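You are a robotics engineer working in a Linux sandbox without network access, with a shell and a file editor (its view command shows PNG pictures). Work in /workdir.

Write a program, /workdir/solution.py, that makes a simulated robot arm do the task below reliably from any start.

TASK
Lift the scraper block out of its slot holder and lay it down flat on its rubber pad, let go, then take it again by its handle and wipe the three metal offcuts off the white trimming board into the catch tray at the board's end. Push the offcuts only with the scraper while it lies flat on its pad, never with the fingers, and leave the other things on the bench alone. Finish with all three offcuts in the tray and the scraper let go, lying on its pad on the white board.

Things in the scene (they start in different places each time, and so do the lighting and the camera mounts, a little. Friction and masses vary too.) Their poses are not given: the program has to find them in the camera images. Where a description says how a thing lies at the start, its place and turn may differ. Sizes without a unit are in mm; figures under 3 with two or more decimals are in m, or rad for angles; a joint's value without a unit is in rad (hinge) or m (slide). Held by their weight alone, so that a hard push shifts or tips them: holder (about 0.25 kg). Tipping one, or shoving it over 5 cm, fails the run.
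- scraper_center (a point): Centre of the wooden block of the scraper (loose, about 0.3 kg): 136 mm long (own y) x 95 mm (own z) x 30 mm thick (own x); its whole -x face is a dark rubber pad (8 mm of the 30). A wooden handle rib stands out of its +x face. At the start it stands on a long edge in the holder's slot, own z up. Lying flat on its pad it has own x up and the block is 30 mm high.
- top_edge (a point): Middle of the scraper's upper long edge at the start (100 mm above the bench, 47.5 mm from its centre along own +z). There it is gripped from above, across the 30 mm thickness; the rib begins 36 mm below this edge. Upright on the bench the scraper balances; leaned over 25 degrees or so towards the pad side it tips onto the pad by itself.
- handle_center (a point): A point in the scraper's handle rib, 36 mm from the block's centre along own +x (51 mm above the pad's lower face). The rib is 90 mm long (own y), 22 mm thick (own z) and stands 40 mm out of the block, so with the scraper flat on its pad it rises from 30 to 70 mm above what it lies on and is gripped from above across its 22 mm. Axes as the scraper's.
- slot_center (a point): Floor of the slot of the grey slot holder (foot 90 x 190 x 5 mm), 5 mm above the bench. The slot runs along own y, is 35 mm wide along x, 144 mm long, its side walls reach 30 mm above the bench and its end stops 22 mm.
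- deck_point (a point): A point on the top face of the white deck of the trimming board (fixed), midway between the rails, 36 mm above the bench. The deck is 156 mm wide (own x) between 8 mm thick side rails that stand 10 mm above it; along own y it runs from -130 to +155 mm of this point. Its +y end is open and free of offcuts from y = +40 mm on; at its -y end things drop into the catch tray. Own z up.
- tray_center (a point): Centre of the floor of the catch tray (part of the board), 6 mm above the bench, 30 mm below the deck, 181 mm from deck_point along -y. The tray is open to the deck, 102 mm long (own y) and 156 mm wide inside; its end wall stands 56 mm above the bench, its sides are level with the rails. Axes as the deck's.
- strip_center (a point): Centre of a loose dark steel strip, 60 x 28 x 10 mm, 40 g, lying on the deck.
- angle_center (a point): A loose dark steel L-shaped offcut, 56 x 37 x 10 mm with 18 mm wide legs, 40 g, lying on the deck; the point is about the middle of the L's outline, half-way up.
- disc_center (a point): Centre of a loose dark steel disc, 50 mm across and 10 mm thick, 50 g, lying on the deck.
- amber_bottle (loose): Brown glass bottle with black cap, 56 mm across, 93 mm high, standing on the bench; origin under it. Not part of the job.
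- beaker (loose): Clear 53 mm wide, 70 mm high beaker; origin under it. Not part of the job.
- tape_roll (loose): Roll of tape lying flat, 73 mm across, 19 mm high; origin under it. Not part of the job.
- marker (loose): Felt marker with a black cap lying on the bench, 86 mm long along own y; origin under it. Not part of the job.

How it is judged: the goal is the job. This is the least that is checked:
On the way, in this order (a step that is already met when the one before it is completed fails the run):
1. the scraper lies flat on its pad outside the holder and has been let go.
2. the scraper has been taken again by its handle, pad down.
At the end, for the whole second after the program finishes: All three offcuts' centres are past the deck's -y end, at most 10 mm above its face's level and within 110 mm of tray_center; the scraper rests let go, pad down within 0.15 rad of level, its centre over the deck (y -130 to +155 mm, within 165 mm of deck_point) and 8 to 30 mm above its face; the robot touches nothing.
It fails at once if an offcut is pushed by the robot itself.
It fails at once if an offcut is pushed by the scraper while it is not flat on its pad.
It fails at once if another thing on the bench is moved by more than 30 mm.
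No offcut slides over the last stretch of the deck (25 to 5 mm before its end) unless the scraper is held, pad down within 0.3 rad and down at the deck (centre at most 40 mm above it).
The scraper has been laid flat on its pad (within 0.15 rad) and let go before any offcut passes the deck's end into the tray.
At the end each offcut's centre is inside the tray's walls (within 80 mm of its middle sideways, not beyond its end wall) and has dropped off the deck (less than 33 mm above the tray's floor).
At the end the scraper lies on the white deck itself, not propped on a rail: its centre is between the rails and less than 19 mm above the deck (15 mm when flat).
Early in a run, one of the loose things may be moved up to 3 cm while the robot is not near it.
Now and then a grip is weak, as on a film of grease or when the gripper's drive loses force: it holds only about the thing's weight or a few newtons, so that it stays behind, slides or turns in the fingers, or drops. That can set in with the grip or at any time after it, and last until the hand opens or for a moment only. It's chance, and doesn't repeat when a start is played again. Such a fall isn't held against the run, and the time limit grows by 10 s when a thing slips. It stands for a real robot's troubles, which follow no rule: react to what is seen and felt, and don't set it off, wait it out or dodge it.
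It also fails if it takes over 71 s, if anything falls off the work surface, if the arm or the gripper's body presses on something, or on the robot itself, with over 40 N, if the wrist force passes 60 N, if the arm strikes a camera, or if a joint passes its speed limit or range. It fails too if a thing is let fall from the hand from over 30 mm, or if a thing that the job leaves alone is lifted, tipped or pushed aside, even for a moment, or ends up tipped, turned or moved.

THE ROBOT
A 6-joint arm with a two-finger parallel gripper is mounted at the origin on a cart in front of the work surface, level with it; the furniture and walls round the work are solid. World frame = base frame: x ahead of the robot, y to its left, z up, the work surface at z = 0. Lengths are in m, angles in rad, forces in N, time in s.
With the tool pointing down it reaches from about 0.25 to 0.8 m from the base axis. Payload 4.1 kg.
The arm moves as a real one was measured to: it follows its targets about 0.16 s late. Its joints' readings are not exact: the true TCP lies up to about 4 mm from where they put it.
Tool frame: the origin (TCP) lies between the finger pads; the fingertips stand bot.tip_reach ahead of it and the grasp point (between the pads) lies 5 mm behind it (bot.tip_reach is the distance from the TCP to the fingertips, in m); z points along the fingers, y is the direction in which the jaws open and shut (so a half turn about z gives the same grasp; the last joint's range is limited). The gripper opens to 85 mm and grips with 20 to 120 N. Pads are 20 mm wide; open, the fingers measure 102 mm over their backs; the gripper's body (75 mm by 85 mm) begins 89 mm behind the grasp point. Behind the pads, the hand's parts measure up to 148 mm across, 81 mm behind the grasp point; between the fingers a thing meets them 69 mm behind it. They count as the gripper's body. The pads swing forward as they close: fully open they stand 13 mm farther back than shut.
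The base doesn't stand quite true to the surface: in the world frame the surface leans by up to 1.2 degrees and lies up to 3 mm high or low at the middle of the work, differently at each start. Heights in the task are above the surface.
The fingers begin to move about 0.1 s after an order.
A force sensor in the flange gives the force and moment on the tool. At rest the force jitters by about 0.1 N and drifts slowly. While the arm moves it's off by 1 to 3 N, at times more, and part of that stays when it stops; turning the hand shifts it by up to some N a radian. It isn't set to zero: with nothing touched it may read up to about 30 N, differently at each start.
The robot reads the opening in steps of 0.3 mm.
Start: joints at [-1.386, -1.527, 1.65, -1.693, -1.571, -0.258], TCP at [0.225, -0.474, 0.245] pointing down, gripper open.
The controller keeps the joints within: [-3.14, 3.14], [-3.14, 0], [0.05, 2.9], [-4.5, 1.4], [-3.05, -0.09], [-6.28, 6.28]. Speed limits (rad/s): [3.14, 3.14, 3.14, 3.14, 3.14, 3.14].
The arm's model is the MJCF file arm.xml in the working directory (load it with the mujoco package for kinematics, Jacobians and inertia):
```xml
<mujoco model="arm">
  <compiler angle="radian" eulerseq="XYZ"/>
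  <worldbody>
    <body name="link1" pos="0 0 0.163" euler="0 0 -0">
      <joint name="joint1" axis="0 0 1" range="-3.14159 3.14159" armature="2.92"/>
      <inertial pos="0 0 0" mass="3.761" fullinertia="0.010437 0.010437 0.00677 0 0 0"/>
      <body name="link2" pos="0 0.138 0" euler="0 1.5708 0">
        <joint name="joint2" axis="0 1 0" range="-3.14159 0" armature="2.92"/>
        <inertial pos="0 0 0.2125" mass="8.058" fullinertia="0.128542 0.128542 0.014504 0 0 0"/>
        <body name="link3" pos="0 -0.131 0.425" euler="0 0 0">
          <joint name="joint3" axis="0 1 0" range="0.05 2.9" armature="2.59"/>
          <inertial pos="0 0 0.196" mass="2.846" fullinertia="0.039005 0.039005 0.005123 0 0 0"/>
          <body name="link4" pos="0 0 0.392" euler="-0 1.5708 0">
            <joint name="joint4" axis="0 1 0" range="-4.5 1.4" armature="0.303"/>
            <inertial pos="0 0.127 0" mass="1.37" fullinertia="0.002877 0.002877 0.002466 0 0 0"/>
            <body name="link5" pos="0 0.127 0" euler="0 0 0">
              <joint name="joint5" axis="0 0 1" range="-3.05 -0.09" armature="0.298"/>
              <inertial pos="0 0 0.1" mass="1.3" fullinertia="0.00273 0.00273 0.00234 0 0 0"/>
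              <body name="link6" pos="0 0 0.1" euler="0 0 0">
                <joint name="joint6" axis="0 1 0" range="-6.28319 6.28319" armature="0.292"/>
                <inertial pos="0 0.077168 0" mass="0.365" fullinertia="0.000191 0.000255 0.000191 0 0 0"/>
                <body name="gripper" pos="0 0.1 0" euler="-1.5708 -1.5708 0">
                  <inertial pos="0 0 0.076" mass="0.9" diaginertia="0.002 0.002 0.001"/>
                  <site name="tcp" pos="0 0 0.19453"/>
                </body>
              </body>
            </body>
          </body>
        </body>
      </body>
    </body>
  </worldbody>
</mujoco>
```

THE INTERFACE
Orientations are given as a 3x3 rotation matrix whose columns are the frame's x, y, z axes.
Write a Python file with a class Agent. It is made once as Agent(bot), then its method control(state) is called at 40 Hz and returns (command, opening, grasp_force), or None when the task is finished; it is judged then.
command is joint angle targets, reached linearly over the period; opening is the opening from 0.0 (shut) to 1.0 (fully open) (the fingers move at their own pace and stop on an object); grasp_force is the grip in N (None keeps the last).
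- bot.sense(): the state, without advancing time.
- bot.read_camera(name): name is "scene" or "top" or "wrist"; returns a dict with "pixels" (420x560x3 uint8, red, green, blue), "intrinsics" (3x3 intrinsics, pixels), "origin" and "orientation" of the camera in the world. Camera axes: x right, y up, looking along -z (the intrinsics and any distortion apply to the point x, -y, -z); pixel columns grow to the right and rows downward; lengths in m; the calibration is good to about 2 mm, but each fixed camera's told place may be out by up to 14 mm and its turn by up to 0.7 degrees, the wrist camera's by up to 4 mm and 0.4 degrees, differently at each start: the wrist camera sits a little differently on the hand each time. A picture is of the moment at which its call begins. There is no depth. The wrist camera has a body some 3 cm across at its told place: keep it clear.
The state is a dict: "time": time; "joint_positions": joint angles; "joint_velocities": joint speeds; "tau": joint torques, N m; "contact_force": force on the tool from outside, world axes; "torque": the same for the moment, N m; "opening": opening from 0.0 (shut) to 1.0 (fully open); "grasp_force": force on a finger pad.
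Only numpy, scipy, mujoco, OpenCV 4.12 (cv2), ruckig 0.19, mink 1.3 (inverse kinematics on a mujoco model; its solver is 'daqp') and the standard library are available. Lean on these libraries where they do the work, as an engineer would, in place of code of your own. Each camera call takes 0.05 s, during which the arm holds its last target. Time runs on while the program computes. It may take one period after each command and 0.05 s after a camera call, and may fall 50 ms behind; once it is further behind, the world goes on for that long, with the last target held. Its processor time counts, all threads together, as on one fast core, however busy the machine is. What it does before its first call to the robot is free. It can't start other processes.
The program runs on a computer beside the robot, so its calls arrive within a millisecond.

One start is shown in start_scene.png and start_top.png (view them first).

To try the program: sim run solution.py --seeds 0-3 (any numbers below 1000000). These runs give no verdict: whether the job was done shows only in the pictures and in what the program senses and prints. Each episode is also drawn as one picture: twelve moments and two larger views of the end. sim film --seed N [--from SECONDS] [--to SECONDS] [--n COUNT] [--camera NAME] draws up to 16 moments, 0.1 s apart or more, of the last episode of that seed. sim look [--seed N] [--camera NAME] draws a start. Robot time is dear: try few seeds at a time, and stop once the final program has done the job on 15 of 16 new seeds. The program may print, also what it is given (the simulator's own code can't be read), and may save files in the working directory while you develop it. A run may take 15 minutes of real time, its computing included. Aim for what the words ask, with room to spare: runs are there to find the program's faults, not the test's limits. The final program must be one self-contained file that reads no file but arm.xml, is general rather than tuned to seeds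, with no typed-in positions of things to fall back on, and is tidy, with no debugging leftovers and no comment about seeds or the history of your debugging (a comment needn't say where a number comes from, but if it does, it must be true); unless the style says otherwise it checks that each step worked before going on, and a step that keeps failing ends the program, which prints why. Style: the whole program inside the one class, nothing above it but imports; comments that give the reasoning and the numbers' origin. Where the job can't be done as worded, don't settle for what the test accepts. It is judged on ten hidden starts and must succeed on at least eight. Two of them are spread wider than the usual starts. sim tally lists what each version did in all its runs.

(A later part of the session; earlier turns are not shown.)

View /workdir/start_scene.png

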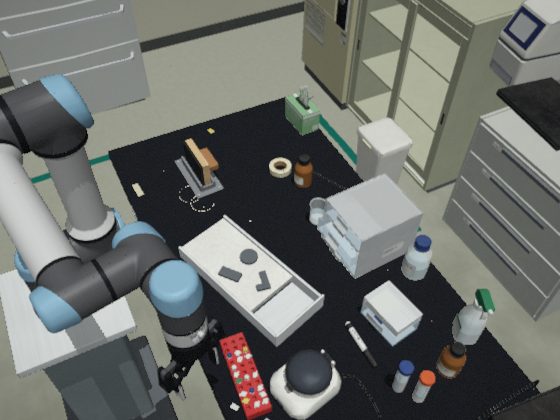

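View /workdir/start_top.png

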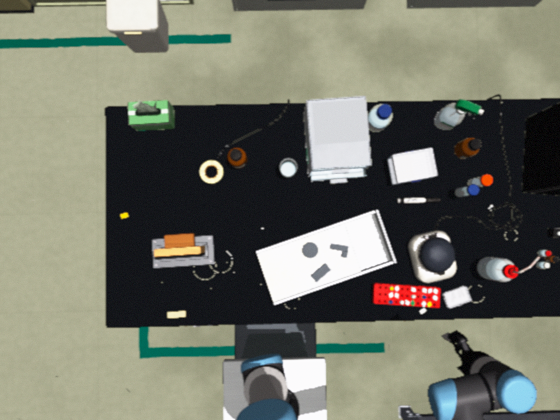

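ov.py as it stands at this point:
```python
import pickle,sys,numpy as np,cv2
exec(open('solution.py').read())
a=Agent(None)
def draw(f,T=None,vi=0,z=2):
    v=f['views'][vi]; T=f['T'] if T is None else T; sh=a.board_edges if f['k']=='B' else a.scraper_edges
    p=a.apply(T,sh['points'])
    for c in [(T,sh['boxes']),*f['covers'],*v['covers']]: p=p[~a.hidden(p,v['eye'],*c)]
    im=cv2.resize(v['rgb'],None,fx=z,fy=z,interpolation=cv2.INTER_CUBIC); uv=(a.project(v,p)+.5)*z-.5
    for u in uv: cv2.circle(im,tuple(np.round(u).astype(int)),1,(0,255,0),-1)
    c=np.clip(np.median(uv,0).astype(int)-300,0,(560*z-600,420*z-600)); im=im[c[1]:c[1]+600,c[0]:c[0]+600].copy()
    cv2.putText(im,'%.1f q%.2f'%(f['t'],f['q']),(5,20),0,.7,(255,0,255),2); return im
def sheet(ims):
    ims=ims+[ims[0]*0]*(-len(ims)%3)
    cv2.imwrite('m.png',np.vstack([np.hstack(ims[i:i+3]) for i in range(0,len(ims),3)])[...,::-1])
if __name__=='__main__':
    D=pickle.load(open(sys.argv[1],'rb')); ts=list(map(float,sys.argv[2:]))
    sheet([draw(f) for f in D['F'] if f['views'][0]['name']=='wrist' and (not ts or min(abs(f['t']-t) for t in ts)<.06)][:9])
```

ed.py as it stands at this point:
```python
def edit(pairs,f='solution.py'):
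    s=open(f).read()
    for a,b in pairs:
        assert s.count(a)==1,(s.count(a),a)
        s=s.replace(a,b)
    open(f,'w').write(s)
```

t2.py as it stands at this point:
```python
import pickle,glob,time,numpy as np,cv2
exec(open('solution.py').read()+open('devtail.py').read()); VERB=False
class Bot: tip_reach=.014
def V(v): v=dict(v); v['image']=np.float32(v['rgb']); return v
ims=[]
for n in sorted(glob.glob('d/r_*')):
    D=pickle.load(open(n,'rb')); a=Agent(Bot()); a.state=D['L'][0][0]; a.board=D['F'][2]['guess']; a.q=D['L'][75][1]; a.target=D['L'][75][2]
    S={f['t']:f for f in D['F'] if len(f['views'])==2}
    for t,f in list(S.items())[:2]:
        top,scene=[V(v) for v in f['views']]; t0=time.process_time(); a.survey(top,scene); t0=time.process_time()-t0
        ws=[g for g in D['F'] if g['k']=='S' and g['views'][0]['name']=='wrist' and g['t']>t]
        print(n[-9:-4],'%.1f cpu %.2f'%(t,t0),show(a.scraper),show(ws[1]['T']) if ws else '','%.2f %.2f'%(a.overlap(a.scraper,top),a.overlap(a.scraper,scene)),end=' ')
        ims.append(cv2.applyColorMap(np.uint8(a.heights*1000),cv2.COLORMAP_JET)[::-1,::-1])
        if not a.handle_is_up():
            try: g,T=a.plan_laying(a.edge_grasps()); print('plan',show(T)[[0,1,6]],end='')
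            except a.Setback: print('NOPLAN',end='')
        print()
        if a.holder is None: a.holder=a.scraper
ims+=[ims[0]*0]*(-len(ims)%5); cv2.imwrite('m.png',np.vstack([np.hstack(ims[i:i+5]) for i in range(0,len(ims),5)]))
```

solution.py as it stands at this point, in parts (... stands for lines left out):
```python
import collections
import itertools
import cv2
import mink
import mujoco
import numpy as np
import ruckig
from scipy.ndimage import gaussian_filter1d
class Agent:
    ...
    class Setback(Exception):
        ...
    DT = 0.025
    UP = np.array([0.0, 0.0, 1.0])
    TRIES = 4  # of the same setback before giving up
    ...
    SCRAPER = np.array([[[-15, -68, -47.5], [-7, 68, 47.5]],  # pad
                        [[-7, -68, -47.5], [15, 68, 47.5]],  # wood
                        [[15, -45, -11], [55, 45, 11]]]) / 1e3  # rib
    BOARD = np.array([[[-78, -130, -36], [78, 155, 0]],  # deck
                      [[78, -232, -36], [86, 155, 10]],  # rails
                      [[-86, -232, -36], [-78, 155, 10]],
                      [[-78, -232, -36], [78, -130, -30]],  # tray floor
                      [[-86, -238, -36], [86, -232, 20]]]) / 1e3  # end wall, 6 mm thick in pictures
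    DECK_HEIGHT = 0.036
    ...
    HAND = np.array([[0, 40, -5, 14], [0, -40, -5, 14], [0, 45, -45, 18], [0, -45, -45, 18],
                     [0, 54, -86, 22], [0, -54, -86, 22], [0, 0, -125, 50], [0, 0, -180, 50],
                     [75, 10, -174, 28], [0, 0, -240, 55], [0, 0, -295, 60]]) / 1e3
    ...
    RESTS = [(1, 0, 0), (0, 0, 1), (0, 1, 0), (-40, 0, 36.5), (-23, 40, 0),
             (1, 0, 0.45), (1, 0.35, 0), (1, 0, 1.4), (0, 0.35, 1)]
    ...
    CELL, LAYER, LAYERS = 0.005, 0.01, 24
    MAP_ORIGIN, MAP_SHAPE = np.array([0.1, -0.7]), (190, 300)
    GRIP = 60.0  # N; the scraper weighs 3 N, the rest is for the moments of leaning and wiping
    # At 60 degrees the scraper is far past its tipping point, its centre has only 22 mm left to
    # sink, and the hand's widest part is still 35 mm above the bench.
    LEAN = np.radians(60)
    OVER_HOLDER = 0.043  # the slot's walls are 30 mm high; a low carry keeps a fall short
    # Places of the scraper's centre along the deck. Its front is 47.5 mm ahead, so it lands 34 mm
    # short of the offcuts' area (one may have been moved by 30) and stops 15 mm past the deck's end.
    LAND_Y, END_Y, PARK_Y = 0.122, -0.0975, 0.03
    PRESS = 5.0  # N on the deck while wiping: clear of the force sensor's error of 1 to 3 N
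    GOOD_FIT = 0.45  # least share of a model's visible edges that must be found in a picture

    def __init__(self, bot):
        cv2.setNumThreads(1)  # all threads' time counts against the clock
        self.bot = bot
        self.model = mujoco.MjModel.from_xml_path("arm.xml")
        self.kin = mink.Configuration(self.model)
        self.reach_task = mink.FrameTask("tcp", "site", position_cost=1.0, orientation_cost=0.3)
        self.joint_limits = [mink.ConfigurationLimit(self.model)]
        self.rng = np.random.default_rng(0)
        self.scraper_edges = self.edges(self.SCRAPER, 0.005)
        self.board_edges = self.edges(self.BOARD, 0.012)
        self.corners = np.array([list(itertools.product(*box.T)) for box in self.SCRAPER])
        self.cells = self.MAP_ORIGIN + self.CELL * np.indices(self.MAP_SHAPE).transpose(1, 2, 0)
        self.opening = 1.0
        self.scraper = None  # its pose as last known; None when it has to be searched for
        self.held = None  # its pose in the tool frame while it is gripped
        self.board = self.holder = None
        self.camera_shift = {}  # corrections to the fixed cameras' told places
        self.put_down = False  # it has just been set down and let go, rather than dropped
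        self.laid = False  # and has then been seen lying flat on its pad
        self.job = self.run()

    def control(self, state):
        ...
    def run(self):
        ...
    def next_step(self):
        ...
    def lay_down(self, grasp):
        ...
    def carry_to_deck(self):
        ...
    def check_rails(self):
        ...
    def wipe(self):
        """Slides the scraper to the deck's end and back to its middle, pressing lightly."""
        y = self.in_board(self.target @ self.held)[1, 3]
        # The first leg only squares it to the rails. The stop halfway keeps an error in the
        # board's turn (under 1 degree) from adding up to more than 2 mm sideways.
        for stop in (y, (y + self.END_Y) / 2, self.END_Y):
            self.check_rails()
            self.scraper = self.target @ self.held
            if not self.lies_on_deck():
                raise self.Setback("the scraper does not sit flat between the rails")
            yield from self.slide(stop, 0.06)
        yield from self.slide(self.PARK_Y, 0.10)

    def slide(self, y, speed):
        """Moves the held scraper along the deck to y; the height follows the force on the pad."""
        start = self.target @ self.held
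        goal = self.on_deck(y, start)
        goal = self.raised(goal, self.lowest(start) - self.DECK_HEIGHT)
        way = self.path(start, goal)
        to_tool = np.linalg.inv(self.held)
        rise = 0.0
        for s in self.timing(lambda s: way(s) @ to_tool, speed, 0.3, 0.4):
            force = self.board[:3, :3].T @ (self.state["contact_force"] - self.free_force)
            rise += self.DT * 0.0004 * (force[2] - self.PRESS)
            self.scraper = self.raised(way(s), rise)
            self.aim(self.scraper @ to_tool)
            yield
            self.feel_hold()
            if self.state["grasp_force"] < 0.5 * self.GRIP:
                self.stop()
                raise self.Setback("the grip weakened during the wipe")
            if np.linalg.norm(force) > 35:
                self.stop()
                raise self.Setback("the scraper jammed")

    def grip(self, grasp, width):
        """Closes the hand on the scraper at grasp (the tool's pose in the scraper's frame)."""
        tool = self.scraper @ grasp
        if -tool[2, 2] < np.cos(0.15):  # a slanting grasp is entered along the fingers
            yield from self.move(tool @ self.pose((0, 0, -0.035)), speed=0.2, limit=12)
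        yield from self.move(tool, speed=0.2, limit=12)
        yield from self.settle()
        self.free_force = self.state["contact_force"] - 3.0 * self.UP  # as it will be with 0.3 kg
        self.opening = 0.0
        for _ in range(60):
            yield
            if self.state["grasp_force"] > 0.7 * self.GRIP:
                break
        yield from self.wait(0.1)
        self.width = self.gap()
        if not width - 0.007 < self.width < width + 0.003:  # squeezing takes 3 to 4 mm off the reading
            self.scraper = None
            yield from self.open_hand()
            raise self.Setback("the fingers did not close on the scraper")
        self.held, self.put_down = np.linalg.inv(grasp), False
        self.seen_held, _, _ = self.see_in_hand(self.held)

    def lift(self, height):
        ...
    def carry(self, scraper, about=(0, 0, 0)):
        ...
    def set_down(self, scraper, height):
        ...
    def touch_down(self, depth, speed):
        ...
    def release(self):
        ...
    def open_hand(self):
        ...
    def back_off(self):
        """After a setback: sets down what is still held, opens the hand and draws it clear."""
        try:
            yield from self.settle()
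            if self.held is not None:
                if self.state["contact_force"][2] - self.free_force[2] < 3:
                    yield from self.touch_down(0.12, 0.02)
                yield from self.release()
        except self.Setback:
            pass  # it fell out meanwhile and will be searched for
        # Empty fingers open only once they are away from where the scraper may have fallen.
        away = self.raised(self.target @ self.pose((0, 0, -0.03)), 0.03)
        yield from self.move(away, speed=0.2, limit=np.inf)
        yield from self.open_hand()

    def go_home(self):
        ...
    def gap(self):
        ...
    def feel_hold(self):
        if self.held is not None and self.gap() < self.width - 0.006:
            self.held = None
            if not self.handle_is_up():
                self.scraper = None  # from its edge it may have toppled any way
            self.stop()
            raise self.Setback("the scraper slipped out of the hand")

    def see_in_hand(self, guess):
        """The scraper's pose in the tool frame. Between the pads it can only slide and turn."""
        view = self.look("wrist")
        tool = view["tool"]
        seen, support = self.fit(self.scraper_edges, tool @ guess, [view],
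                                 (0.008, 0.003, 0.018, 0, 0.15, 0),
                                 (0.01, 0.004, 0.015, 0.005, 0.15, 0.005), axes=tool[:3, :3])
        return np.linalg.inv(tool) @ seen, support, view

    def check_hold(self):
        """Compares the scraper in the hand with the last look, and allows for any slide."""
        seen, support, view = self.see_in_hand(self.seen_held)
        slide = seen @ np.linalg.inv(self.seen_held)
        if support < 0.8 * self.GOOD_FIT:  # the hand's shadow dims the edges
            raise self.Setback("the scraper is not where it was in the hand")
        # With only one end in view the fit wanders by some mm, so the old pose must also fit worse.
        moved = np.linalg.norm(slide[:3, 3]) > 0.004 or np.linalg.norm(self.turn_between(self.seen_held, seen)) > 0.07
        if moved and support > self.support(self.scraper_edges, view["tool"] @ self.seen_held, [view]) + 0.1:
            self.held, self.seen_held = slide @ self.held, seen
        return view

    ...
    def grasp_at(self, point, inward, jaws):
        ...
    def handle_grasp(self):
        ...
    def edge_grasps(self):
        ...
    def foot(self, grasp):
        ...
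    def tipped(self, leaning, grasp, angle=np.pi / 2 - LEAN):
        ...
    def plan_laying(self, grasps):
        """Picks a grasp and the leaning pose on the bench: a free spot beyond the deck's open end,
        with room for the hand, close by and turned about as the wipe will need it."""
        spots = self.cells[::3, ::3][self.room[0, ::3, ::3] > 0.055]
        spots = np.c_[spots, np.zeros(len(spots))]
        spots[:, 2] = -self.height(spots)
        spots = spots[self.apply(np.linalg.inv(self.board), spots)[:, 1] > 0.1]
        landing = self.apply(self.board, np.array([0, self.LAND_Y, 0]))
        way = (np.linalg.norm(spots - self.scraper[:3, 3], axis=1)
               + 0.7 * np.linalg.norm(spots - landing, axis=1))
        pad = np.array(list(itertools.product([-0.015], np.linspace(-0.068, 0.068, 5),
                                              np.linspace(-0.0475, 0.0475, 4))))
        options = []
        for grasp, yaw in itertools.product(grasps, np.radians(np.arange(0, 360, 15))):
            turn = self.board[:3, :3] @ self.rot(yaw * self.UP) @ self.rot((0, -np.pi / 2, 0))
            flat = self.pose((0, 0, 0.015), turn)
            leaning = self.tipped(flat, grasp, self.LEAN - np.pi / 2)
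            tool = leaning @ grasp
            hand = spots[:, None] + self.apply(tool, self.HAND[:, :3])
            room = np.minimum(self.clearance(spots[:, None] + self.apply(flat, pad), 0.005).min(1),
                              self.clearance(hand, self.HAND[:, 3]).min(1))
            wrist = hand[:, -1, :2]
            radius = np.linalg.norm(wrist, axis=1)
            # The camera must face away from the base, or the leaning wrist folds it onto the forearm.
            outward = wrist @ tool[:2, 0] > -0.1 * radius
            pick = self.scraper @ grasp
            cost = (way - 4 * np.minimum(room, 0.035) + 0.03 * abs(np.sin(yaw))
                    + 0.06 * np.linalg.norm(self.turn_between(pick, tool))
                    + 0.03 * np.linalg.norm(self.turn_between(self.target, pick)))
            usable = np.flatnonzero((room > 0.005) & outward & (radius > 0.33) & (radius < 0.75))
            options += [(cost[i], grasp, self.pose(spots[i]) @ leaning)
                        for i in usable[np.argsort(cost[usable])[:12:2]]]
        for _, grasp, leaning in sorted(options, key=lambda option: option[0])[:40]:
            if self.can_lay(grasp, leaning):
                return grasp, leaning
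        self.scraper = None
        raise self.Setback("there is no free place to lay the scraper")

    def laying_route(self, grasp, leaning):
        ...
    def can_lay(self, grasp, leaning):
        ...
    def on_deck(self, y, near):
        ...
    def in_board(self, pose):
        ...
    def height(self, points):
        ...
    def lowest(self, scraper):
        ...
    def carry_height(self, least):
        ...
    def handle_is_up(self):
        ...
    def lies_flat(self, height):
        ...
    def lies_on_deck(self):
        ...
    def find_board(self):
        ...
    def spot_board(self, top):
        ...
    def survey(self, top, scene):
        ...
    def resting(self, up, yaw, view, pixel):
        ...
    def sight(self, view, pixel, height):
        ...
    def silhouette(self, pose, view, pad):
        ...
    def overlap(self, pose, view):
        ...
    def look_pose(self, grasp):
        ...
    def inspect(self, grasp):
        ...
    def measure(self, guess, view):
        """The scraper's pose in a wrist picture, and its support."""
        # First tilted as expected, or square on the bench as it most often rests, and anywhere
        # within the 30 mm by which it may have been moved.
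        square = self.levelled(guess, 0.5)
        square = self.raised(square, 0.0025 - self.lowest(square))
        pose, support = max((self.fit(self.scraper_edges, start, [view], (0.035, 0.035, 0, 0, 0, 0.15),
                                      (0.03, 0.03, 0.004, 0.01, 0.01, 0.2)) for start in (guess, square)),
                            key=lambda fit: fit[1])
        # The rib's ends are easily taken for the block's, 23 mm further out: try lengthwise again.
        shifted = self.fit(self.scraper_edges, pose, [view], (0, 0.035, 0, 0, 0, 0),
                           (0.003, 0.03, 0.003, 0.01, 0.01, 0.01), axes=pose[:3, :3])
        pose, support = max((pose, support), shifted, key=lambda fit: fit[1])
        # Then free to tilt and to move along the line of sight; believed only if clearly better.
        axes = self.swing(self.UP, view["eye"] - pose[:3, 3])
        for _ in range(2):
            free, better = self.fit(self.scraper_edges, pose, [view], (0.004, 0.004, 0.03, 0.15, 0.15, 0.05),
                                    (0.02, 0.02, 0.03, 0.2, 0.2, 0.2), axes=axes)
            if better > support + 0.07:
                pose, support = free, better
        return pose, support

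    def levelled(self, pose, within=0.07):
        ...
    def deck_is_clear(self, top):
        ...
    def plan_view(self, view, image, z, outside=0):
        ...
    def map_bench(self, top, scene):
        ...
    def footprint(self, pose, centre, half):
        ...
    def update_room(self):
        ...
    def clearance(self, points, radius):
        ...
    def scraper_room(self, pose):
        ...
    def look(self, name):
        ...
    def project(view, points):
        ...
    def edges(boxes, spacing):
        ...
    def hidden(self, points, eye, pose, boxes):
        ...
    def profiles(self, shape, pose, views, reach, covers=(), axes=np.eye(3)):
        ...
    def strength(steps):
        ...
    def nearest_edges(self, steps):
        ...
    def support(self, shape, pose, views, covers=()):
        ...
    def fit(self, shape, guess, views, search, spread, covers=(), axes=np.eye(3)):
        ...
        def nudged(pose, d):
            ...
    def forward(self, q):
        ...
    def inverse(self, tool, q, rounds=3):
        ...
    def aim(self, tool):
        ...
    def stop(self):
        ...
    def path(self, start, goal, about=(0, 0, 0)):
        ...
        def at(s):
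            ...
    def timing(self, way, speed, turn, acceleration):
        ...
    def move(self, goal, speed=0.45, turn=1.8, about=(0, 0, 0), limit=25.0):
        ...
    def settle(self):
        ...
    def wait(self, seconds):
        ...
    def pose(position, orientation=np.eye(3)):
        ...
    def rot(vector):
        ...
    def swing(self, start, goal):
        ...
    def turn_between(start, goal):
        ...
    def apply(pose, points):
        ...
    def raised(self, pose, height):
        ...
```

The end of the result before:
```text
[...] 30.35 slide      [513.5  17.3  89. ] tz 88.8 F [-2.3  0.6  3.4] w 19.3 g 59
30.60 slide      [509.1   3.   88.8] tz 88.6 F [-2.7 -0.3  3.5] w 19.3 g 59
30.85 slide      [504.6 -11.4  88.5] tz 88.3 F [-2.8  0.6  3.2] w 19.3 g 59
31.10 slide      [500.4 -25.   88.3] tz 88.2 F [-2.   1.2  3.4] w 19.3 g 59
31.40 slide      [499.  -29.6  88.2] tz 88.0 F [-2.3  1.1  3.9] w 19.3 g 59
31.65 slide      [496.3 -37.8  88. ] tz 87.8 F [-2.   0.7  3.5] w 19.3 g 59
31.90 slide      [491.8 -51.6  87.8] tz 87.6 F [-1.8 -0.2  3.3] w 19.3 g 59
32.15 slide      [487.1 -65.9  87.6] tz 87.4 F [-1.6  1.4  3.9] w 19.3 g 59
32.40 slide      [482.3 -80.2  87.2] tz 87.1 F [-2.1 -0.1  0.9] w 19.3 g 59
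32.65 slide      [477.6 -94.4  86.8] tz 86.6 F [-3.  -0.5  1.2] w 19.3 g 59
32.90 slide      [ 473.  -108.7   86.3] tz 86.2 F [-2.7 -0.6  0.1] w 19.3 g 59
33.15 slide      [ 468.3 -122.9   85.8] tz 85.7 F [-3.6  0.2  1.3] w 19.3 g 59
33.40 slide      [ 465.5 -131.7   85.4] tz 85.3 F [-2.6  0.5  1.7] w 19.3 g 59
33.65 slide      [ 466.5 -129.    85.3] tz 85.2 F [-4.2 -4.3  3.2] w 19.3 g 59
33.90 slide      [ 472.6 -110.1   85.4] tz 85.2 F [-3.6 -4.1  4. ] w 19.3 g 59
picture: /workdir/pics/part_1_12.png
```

```bash
cd /workdir; python - <<'E'
from ov import *
np.set_printoptions(suppress=True,linewidth=150)
def show(T): return np.r_[T[:3,3]*1e3,T[2,:3]*57.3,np.degrees(np.arctan2(-T[0,1],T[1,1]))].round(1)
ims=[]
for n,ts in (('21455658',(4.9,6.9,10.6)),('21455977',(23.6,24.8,26.3,28.7,31.2))):
    D=pickle.load(open(f'd/r_{n}.pkl','rb'))
    for t in ts:
        F=[f for f in D['F'] if abs(f['t']-t)<.15 and f['k']=='S']
        if F: f=F[0]; print(f['t'],show(f['T']),show(f['guess']),f['q']); ims.append(draw(f))
D=pickle.load(open(f'd/r_21455658.pkl','rb')); ims.append(draw([f for f in D['F'] if abs(f['t']-14.7)<.1][0],z=2))
sheet(ims)
E
```

View /workdir/m.png

View /workdir/pics/part_1_12.png

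```text
4.8833 [533.2 404.7  50.3  -0.1  -0.2  57.3  30.8] [541.4 404.   51.6   0.2   0.   57.3  29.7] 0.7811544064135352
6.8583 [533.  403.2  51.2   0.4  -2.3  57.3  31. ] [533.  404.6  51.4   0.3   0.   57.3  30.9] 0.8032628274511938
10.6333 [451.8 279.5  80.5  49.3  -1.6  29.2 -58.4] [451.7 279.6  80.3  49.3  -1.2  29.2 -57.8] 0.7047555567937699
23.6 [432.1 217.3  26.2  57.3   1.5  -0.3  74.1] [430.9 215.5  16.3  57.3  -0.3  -0.3  74.1] 0.642906354040354
24.75 [432.1 220.2  72.9  57.3   1.5  -0.3  74.1] [431.6 217.5  81.8  57.3   1.6  -0.3  74.1] 0.730815564571903
26.225 [530.5  85.5  72.5  57.3  -0.5  -0.4  72.9] [529.6  83.1  82.2  57.3   1.7  -0.3  72.9] 0.6669070151045142
28.725 [532.5  80.   53.   57.3   1.3  -0.4  72.8] [532.2  80.   53.1  57.3   1.6  -0.3  72.8] 0.6948302019031656
31.175 [501.4 -22.8  52.5  57.2   3.3  -0.5  72.8] [500.6 -22.8  51.3  57.3   1.6  -0.3  72.7] 0.7082115275311416
```

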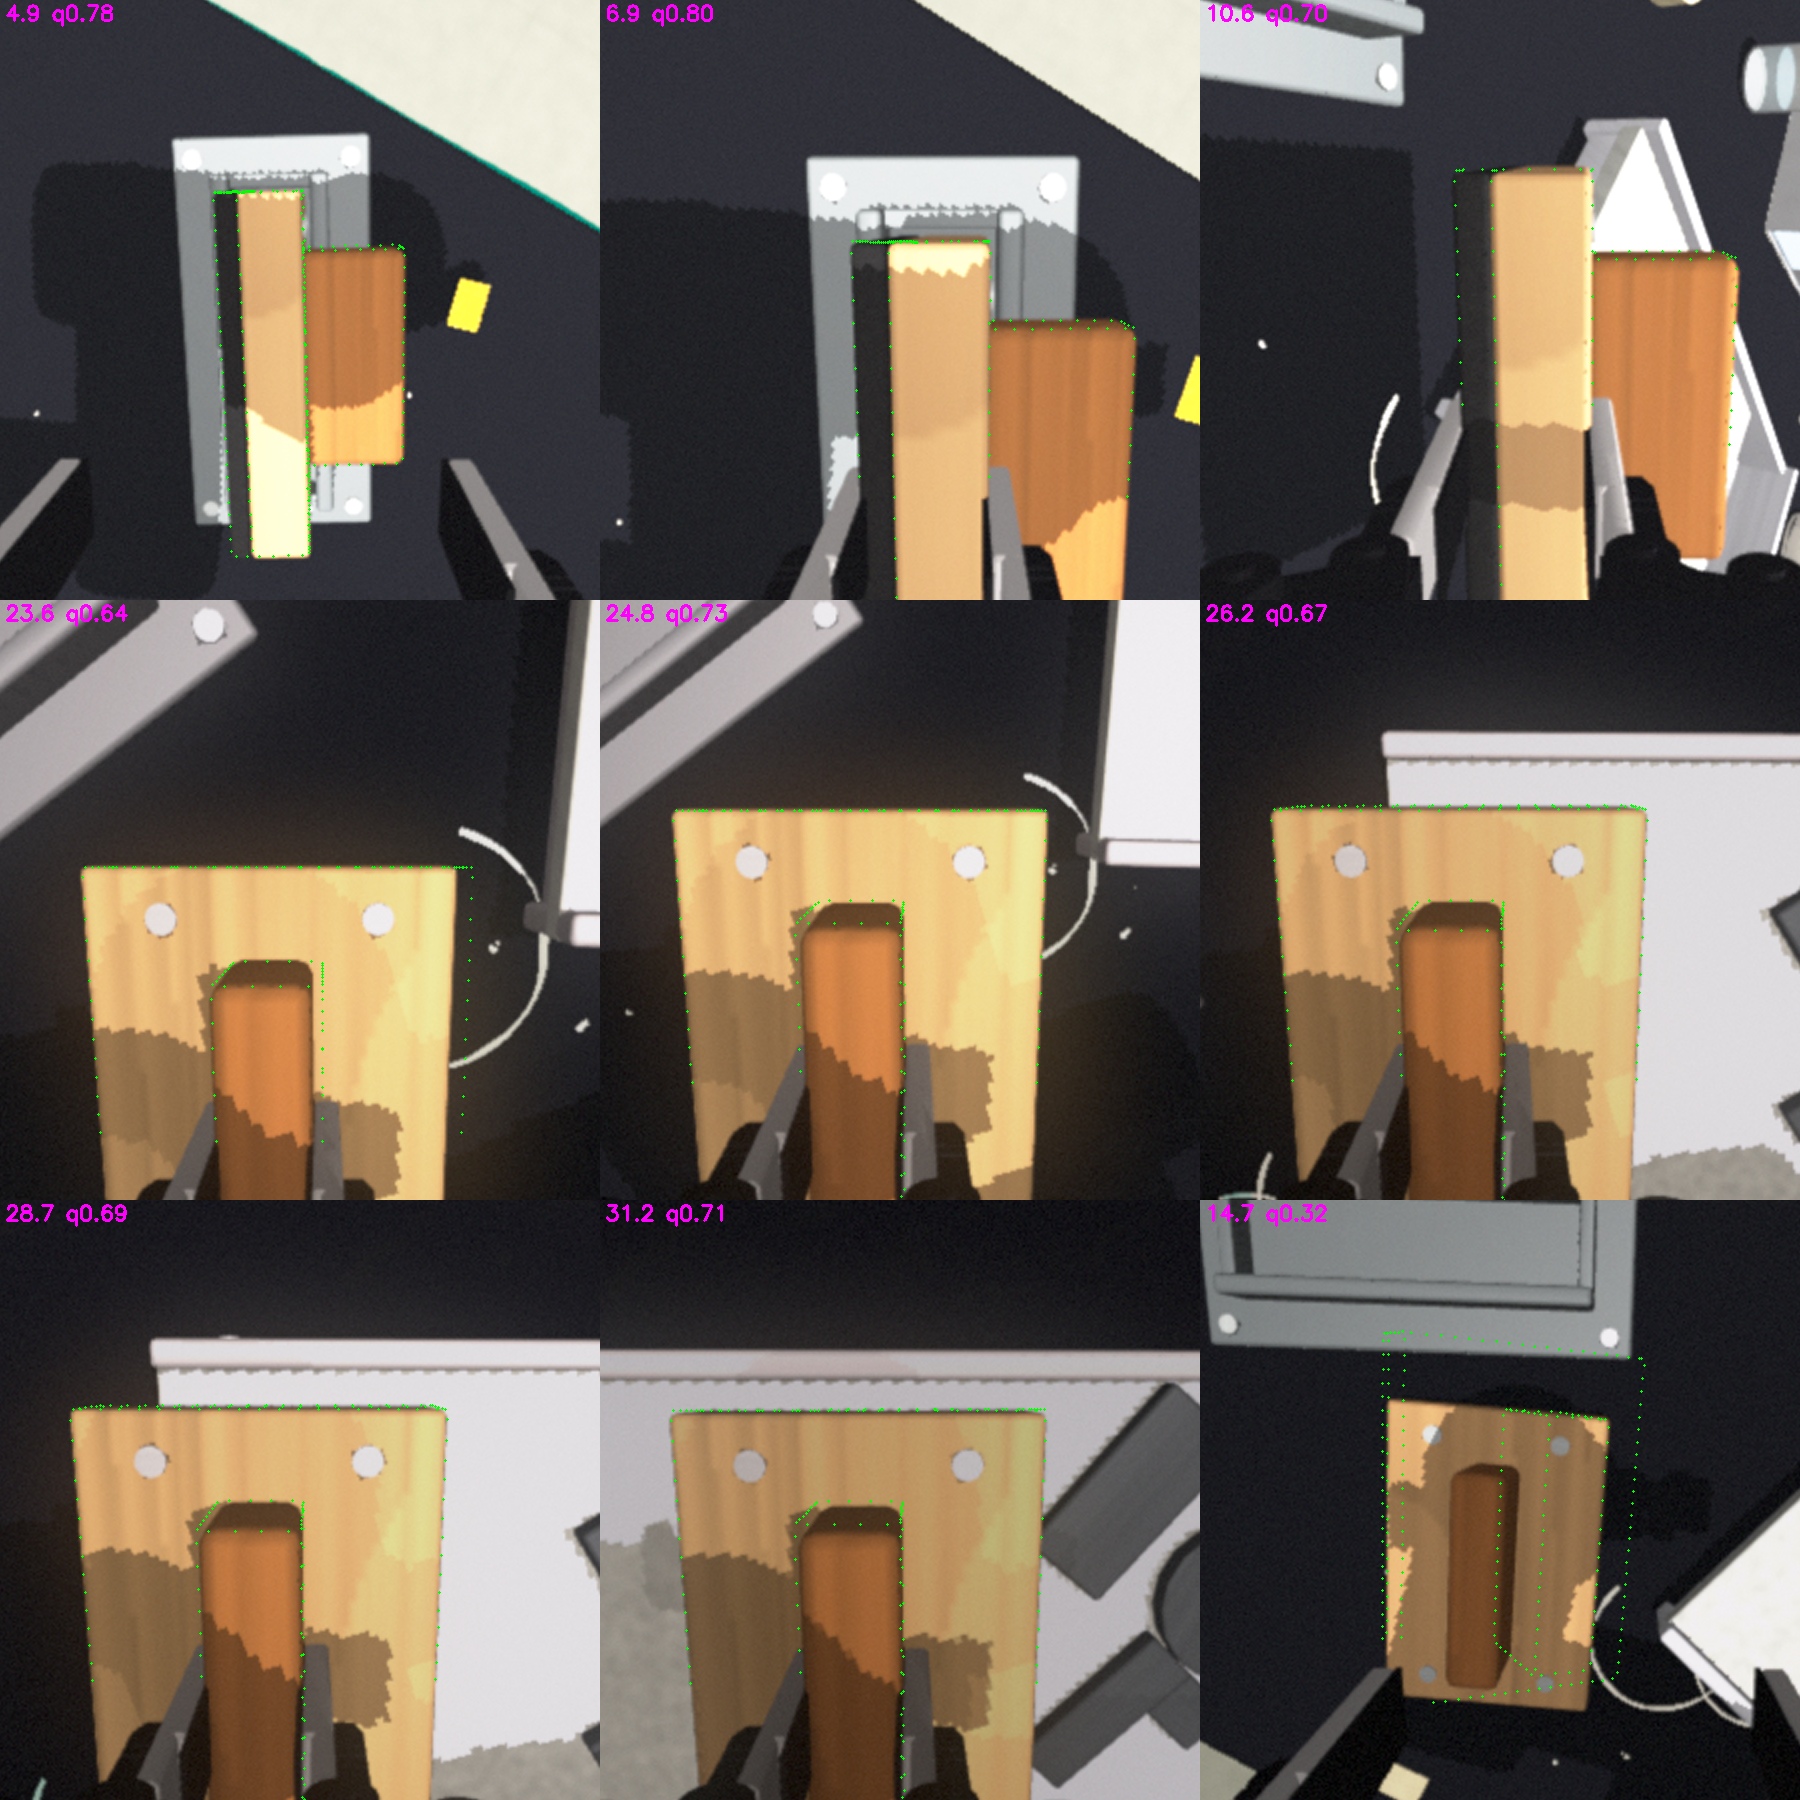

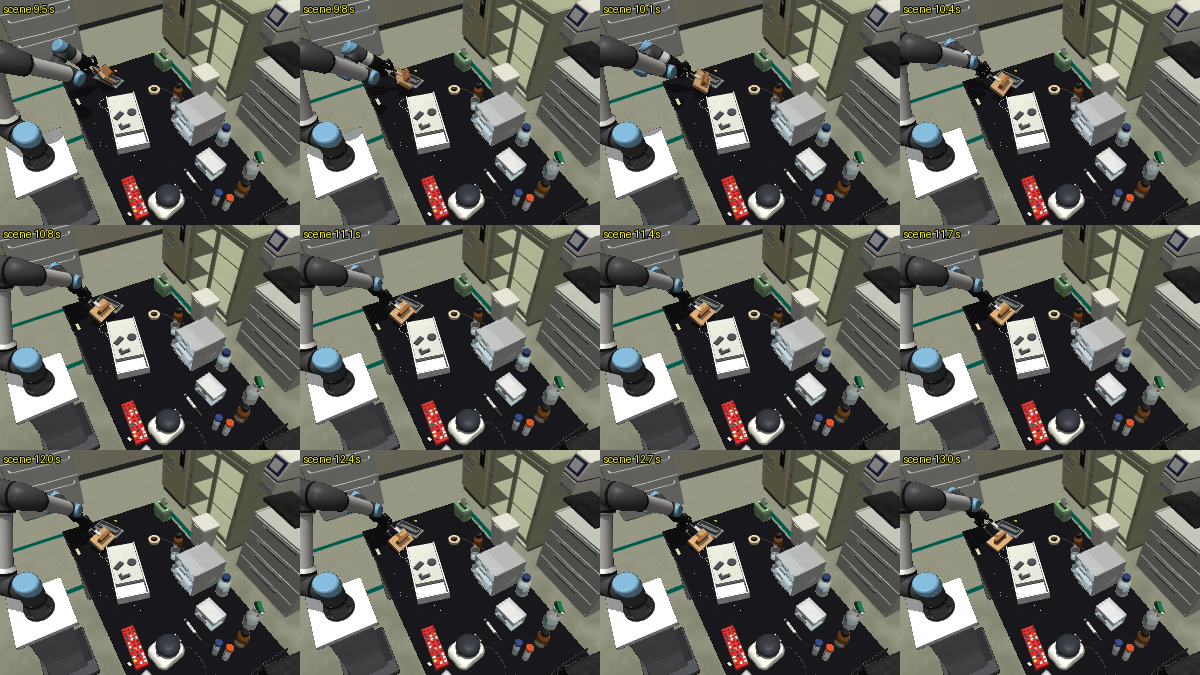

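```bash
cd /workdir; python - <<'E'
from ed import edit
edit([
('''        pad = np.array(list(itertools.product([-0.015], np.linspace(-0.068, 0.068, 5),
                                              np.linspace(-0.0475, 0.0475, 4))))
''','''        block = np.array(list(itertools.product((-0.015, 0.015), np.linspace(-0.068, 0.068, 5),
                                                np.linspace(-0.0475, 0.0475, 4))))
'''),
('''            room = np.minimum(self.clearance(spots[:, None] + self.apply(flat, pad), 0.005).min(1),
''','''            # The block needs room lying and, as it comes down leaning, under its overhang too.
            ground = np.r_[self.apply(flat, block[:20]), self.apply(leaning, block)] * (1, 1, 0)
            room = np.minimum(self.clearance(spots[:, None] + ground, 0.008).min(1),
'''),
('way - 4 * np.minimum(room, 0.035)','way - 6 * np.minimum(room, 0.03)'),
('self.levelled(guess, 0.5)','self.levelled(guess, 0.6)'),
('''        self.seen_held, _, _ = self.see_in_hand(self.held)
''','''        # Just gripped, it is off from the plan only by the camera's error of up to 4 mm.
        self.seen_held, _, _ = self.see_in_hand(self.held, (0.004, 0.005, 0.003, 0, 0.01, 0))
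'''),
('''    def see_in_hand(self, guess):
        """The scraper's pose in the tool frame. Between the pads it can only slide and turn."""
''','''    def see_in_hand(self, guess, search):
        """The scraper's pose in the tool frame, its support, and the picture."""
'''),
('''[view],
                                 (0.008, 0.003, 0.018, 0, 0.15, 0),
                                 (0.01, 0.004, 0.015, 0.005, 0.15, 0.005), axes=tool[:3, :3])''','''[view], search,
                                 np.maximum(search, (0.002,) * 3 + (0.005,) * 3), axes=tool[:3, :3])'''),
('''        seen, support, view = self.see_in_hand(self.seen_held)
''','''        # Between the pads it can only slide in their plane and turn about the jaws' axis.
        seen, support, view = self.see_in_hand(self.seen_held, (0.008, 0, 0.018, 0, 0.15, 0))
'''),
('''                if self.state["contact_force"][2] - self.free_force[2] < 3:
                    yield from self.touch_down(0.12, 0.02)
''','''                yield from self.touch_down(0.16, 0.018)
'''),
('PRESS = 5.0','PRESS = 7.0'),
('''        # The first leg only squares it to the rails. The stop halfway keeps an error in the
        # board's turn (under 1 degree) from adding up to more than 2 mm sideways.
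        for stop in (y, (y + self.END_Y) / 2, self.END_Y):
''','''        # The first leg draws it back from any offcut and lines it up. The stop halfway keeps an
        # error in the board's turn (under 1 degree) from adding up to more than 2 mm sideways.
        for stop in (min(y + 0.015, self.LAND_Y), (y + self.END_Y) / 2, self.END_Y):
'''),
('''        goal = self.on_deck(y, start)
''','''        goal = self.on_deck(y, start) @ self.pose((0, 0, 0), self.rot((self.skew, 0, 0)))
'''),
('''                self.stop()
                raise self.Setback("the scraper jammed")
''','''                self.stop()
                # Offcuts wedged between the rails are tried again with one corner leading;
                # at this skew the scraper still clears each rail by 6 mm.
                self.skew = -0.08 if self.skew > 0 else 0.08
                raise self.Setback("the scraper jammed")
'''),
('''        self.put_down = False  #''','''        self.skew = 0.0  # the scraper's turn on the deck while wiping
        self.put_down = False  #'''),
])
E
OPENBLAS_NUM_THREADS=1 python t2.py | cut -c1-200; python - <<'E'
import pickle,glob,numpy as np
for n in sorted(glob.glob('/workdir/d/r_*')):
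    D=pickle.load(open(n,'rb')); F=np.array([l[0]['contact_force'] for l in D['L'] if l[3]=='slide'])
    if len(F): F=F[-230:]; print(n[-9:-4],'lateral range',np.ptp(F[:,:2],axis=0).round(1),'z range',np.ptp(F[:,2]).round(1))
E
mkdir -p sheets; python - <<'E'
import cv2,numpy as np,glob
ims=[cv2.imread(f)[675:,600:][190:370,60:460] for f in sorted(glob.glob('/workdir/pics/film_20_*'))+sorted(glob.glob('/workdir/pics/film_8_*'))+['/workdir/pics/film_14_11.png']]
cv2.imwrite('/workdir/m.png',cv2.resize(np.vstack([np.hstack(ims[i:i+3]) for i in range(0,12,3)]),None,fx=1.5,fy=1.5))
E
```

View /workdir/m.png

```text
61575 2.0 cpu 0.35 [605.1 215.4  51.2  -0.1  -0.3  57.3 -19.1] [601.1 211.4  54.9   0.1  -2.7  57.2 -17.7] 0.95 0.87 plan [ 427.5  186.5 -100.9]
61575 21.5 cpu 0.70 [431.8 205.3  20.4  57.3   0.    0.3  64.4] [ 436.8  211.    17.3   57.3   -1.7   -0.2 -115. ] 0.93 0.94 
79278 2.0 cpu 0.30 [572.6 250.4  48.9   0.5   0.8  57.3 -35.3] [574.6 249.7  51.9   0.2   1.6  57.3 -36.5] 0.89 0.82 plan [457.2 343.8 -25.8]
79657 2.0 cpu 0.30 [578.2 270.3  49.8   0.2   0.6  57.3 -11.6] [571.  273.1  54.2  -1.3   0.8  57.3  -8.8] 0.88 0.64 plan [ 406.4  143.8 -127.7]
79708 2.1 cpu 0.30 [577.9 255.5  49.   -0.4  -0.1  57.3  19.2] [575.4 253.1  48.5  -0.5   1.   57.3  21.4] 0.84 0.74 plan [388.9 138.4  74.3]
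79845 2.1 cpu 0.30 [589.3 246.8  49.8  -0.    0.3  57.3 -22.7] [589.5 236.8  52.5  -0.1   0.8  57.3 -22.4] 0.93 0.86 plan [471.9 342.8 -30.6]
81651 2.0 cpu 0.29 [425.8 394.7  58.3  -0.5   0.2  57.3  23.8] [427.7 393.7  60.1  -0.7   0.8  57.3  25. ] 0.87 0.74 plan [545.7 209.1  41.1]
03642 2.3 cpu 0.19 [481.3 369.8  55.9   0.2   0.6  57.3 -16.7] [478.4 367.1  57.    0.5   0.9  57.3 -16.4] 0.85 0.79 plan [665.5 295.9 -39.8]
03642 13.1 cpu 0.34 [526.7 354.8  56.  -41.   -0.2  40.1 -15.4]  0.63 0.72 plan [665.5 280.9 -39.8]
07977 2.2 cpu 0.31 [568.1 275.4  48.7  -0.3  -0.2  57.3  22.8] [564.5 269.7  51.4  -0.8  -0.3  57.3  24.4] 0.88 0.60 plan [436.4 202.8 -62.7]
07977 13.2 cpu 0.49 [461.2 257.1  16.6  57.1  -4.3   1.  166.6] [461.8 255.1  16.7  57.2   2.9  -1.5 -12.4] 0.93 0.89 
12199 2.2 cpu 0.28 [552.1 229.9  51.6   0.2  -0.1  57.3 -21. ] [545.4 226.   49.2  -1.2  -0.4  57.3 -17.2] 0.87 0.83 plan [458.1 375.8 -18. ]
12199 23.7 cpu 0.39 [513.  138.2  50.8  57.3   0.   -0.2 -65.3] [506.8 139.6  46.4  57.    4.8   3.8 115.2] 0.92 0.90 
31654 2.1 cpu 0.28 [509.  392.1  54.1   0.    0.3  57.3  22.7] [512.7 390.9  53.2  -0.1   4.9  57.1  22.7] 0.79 0.56 plan [608.5 211.8 -13. ]
31654 13.4 cpu 0.46 [509.6 386.4  83.6   0.    0.3  57.3  21.6] [513.9 391.7  78.3   0.3   1.9  57.3  22.8] 0.85 0.53 plan [608.5 211.8 -13. ]
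35625 2.3 cpu 0.18 [481.1 369.8  56.1   0.1   0.6  57.3 -16.8] [478.3 367.1  57.2   0.3   0.9  57.3 -16.4] 0.85 0.79 plan [665.5 295.9 -39.8]
35625 12.6 cpu 0.32 [601.4 318.8  55.8 -40.3   1.1  40.7 -29.4] [600.  318.7  54.  -39.    1.4  42.  -28.4] 0.69 0.86 plan [665.5 295.9 -39.8]
39696 2.1 cpu 0.29 [640.  215.   44.5   0.1  -0.3  57.3 -39.8] [639.3 211.4  45.4   0.4  -0.1  57.3 -37.3] 0.90 0.82 plan [484.3 249.8 -48.1]
39696 13.5 cpu 0.49 [529.7 255.   11.5  57.1  -5.1   1.6 146.8] [530.7 261.    5.8  57.3   1.9  -0.7 -31.8] 0.93 0.85 
54533 2.1 cpu 0.31 [536.7 194.8  50.2   0.4  -0.4  57.3  26.9] [541.3 198.7  48.5   0.3  -0.5  57.3  26.3] 0.85 0.70 plan [388.3 138.5  75.2]
54939 2.1 cpu 0.27 [537.1 320.7  54.2  -0.    0.1  57.3  28.8] [538.1 323.2  53.3   0.    0.2  57.3  25.4] 0.73 0.71 plan [386.3 247.1 171.3]
55658 2.3 cpu 0.27 [541.4 404.   51.6   0.2   0.   57.3  29.7] [533.2 404.7  50.5  -0.1  -0.2  57.3  30.8] 0.85 0.41 plan [392.4 391.6 122.8]
55658 17.7 cpu 0.41 [442.7 303.8  19.1  56.8  -1.3  -7.3 116.5] [437.2 301.7  12.5  57.3  -0.3   0.6 118. ] 0.96 0.72 
55977 2.1 cpu 0.29 [566.2 291.9  51.6   0.4   0.1  57.3  22.6] [565.3 289.1  53.7   0.6   0.2  57.3  19.6] 0.77 0.44 plan [418.1 237.3 147.8]
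57995 1.9 cpu 0.30 [501.6 237.2  51.9   0.2   0.2  57.3 -20.6] [499.5 235.9  55.8   0.2   0.5  57.3 -20.3] 0.84 0.84 plan [408.9  39.4 -49.5]
58022 2.0 cpu 0.27 [517.8 210.4  52.1  -0.2  -0.4  57.3  31.4] [515.3 208.1  51.3  -0.4  -0.3  57.3  32.6] 0.81 0.72 plan [695.7 329.   39.8]
61575 lateral range [4.9 8.1] z range 7.0
79278 lateral range [ 5.1 12.2] z range 8.5
79657 lateral range [5.4 9. ] z range 9.5
79708 lateral range [ 6.1 12.2] z range 6.8
79845 lateral range [ 5.2 11.7] z range 7.9
81651 lateral range [5.2 9. ] z range 4.6
07977 lateral range [ 8.5 19.9] z range 14.1
12199 lateral range [3.7 9.5] z range 7.6
31654 lateral range [ 4.9 10.8] z range 6.7
35625 lateral range [ 4.6 11. ] z range 6.8
39696 lateral range [ 6.  15.6] z range 8.3
54533 lateral range [ 8.2 11.9] z range 10.6
54939 lateral range [ 5.  10.6] z range 6.8
55658 lateral range [4.3 9. ] z range 6.1
55977 lateral range [4.9 8. ] z range 8.7
57995 lateral range [2.9 9.8] z range 10.7
58022 lateral range [ 5.9 17.3] z range 10.4
```

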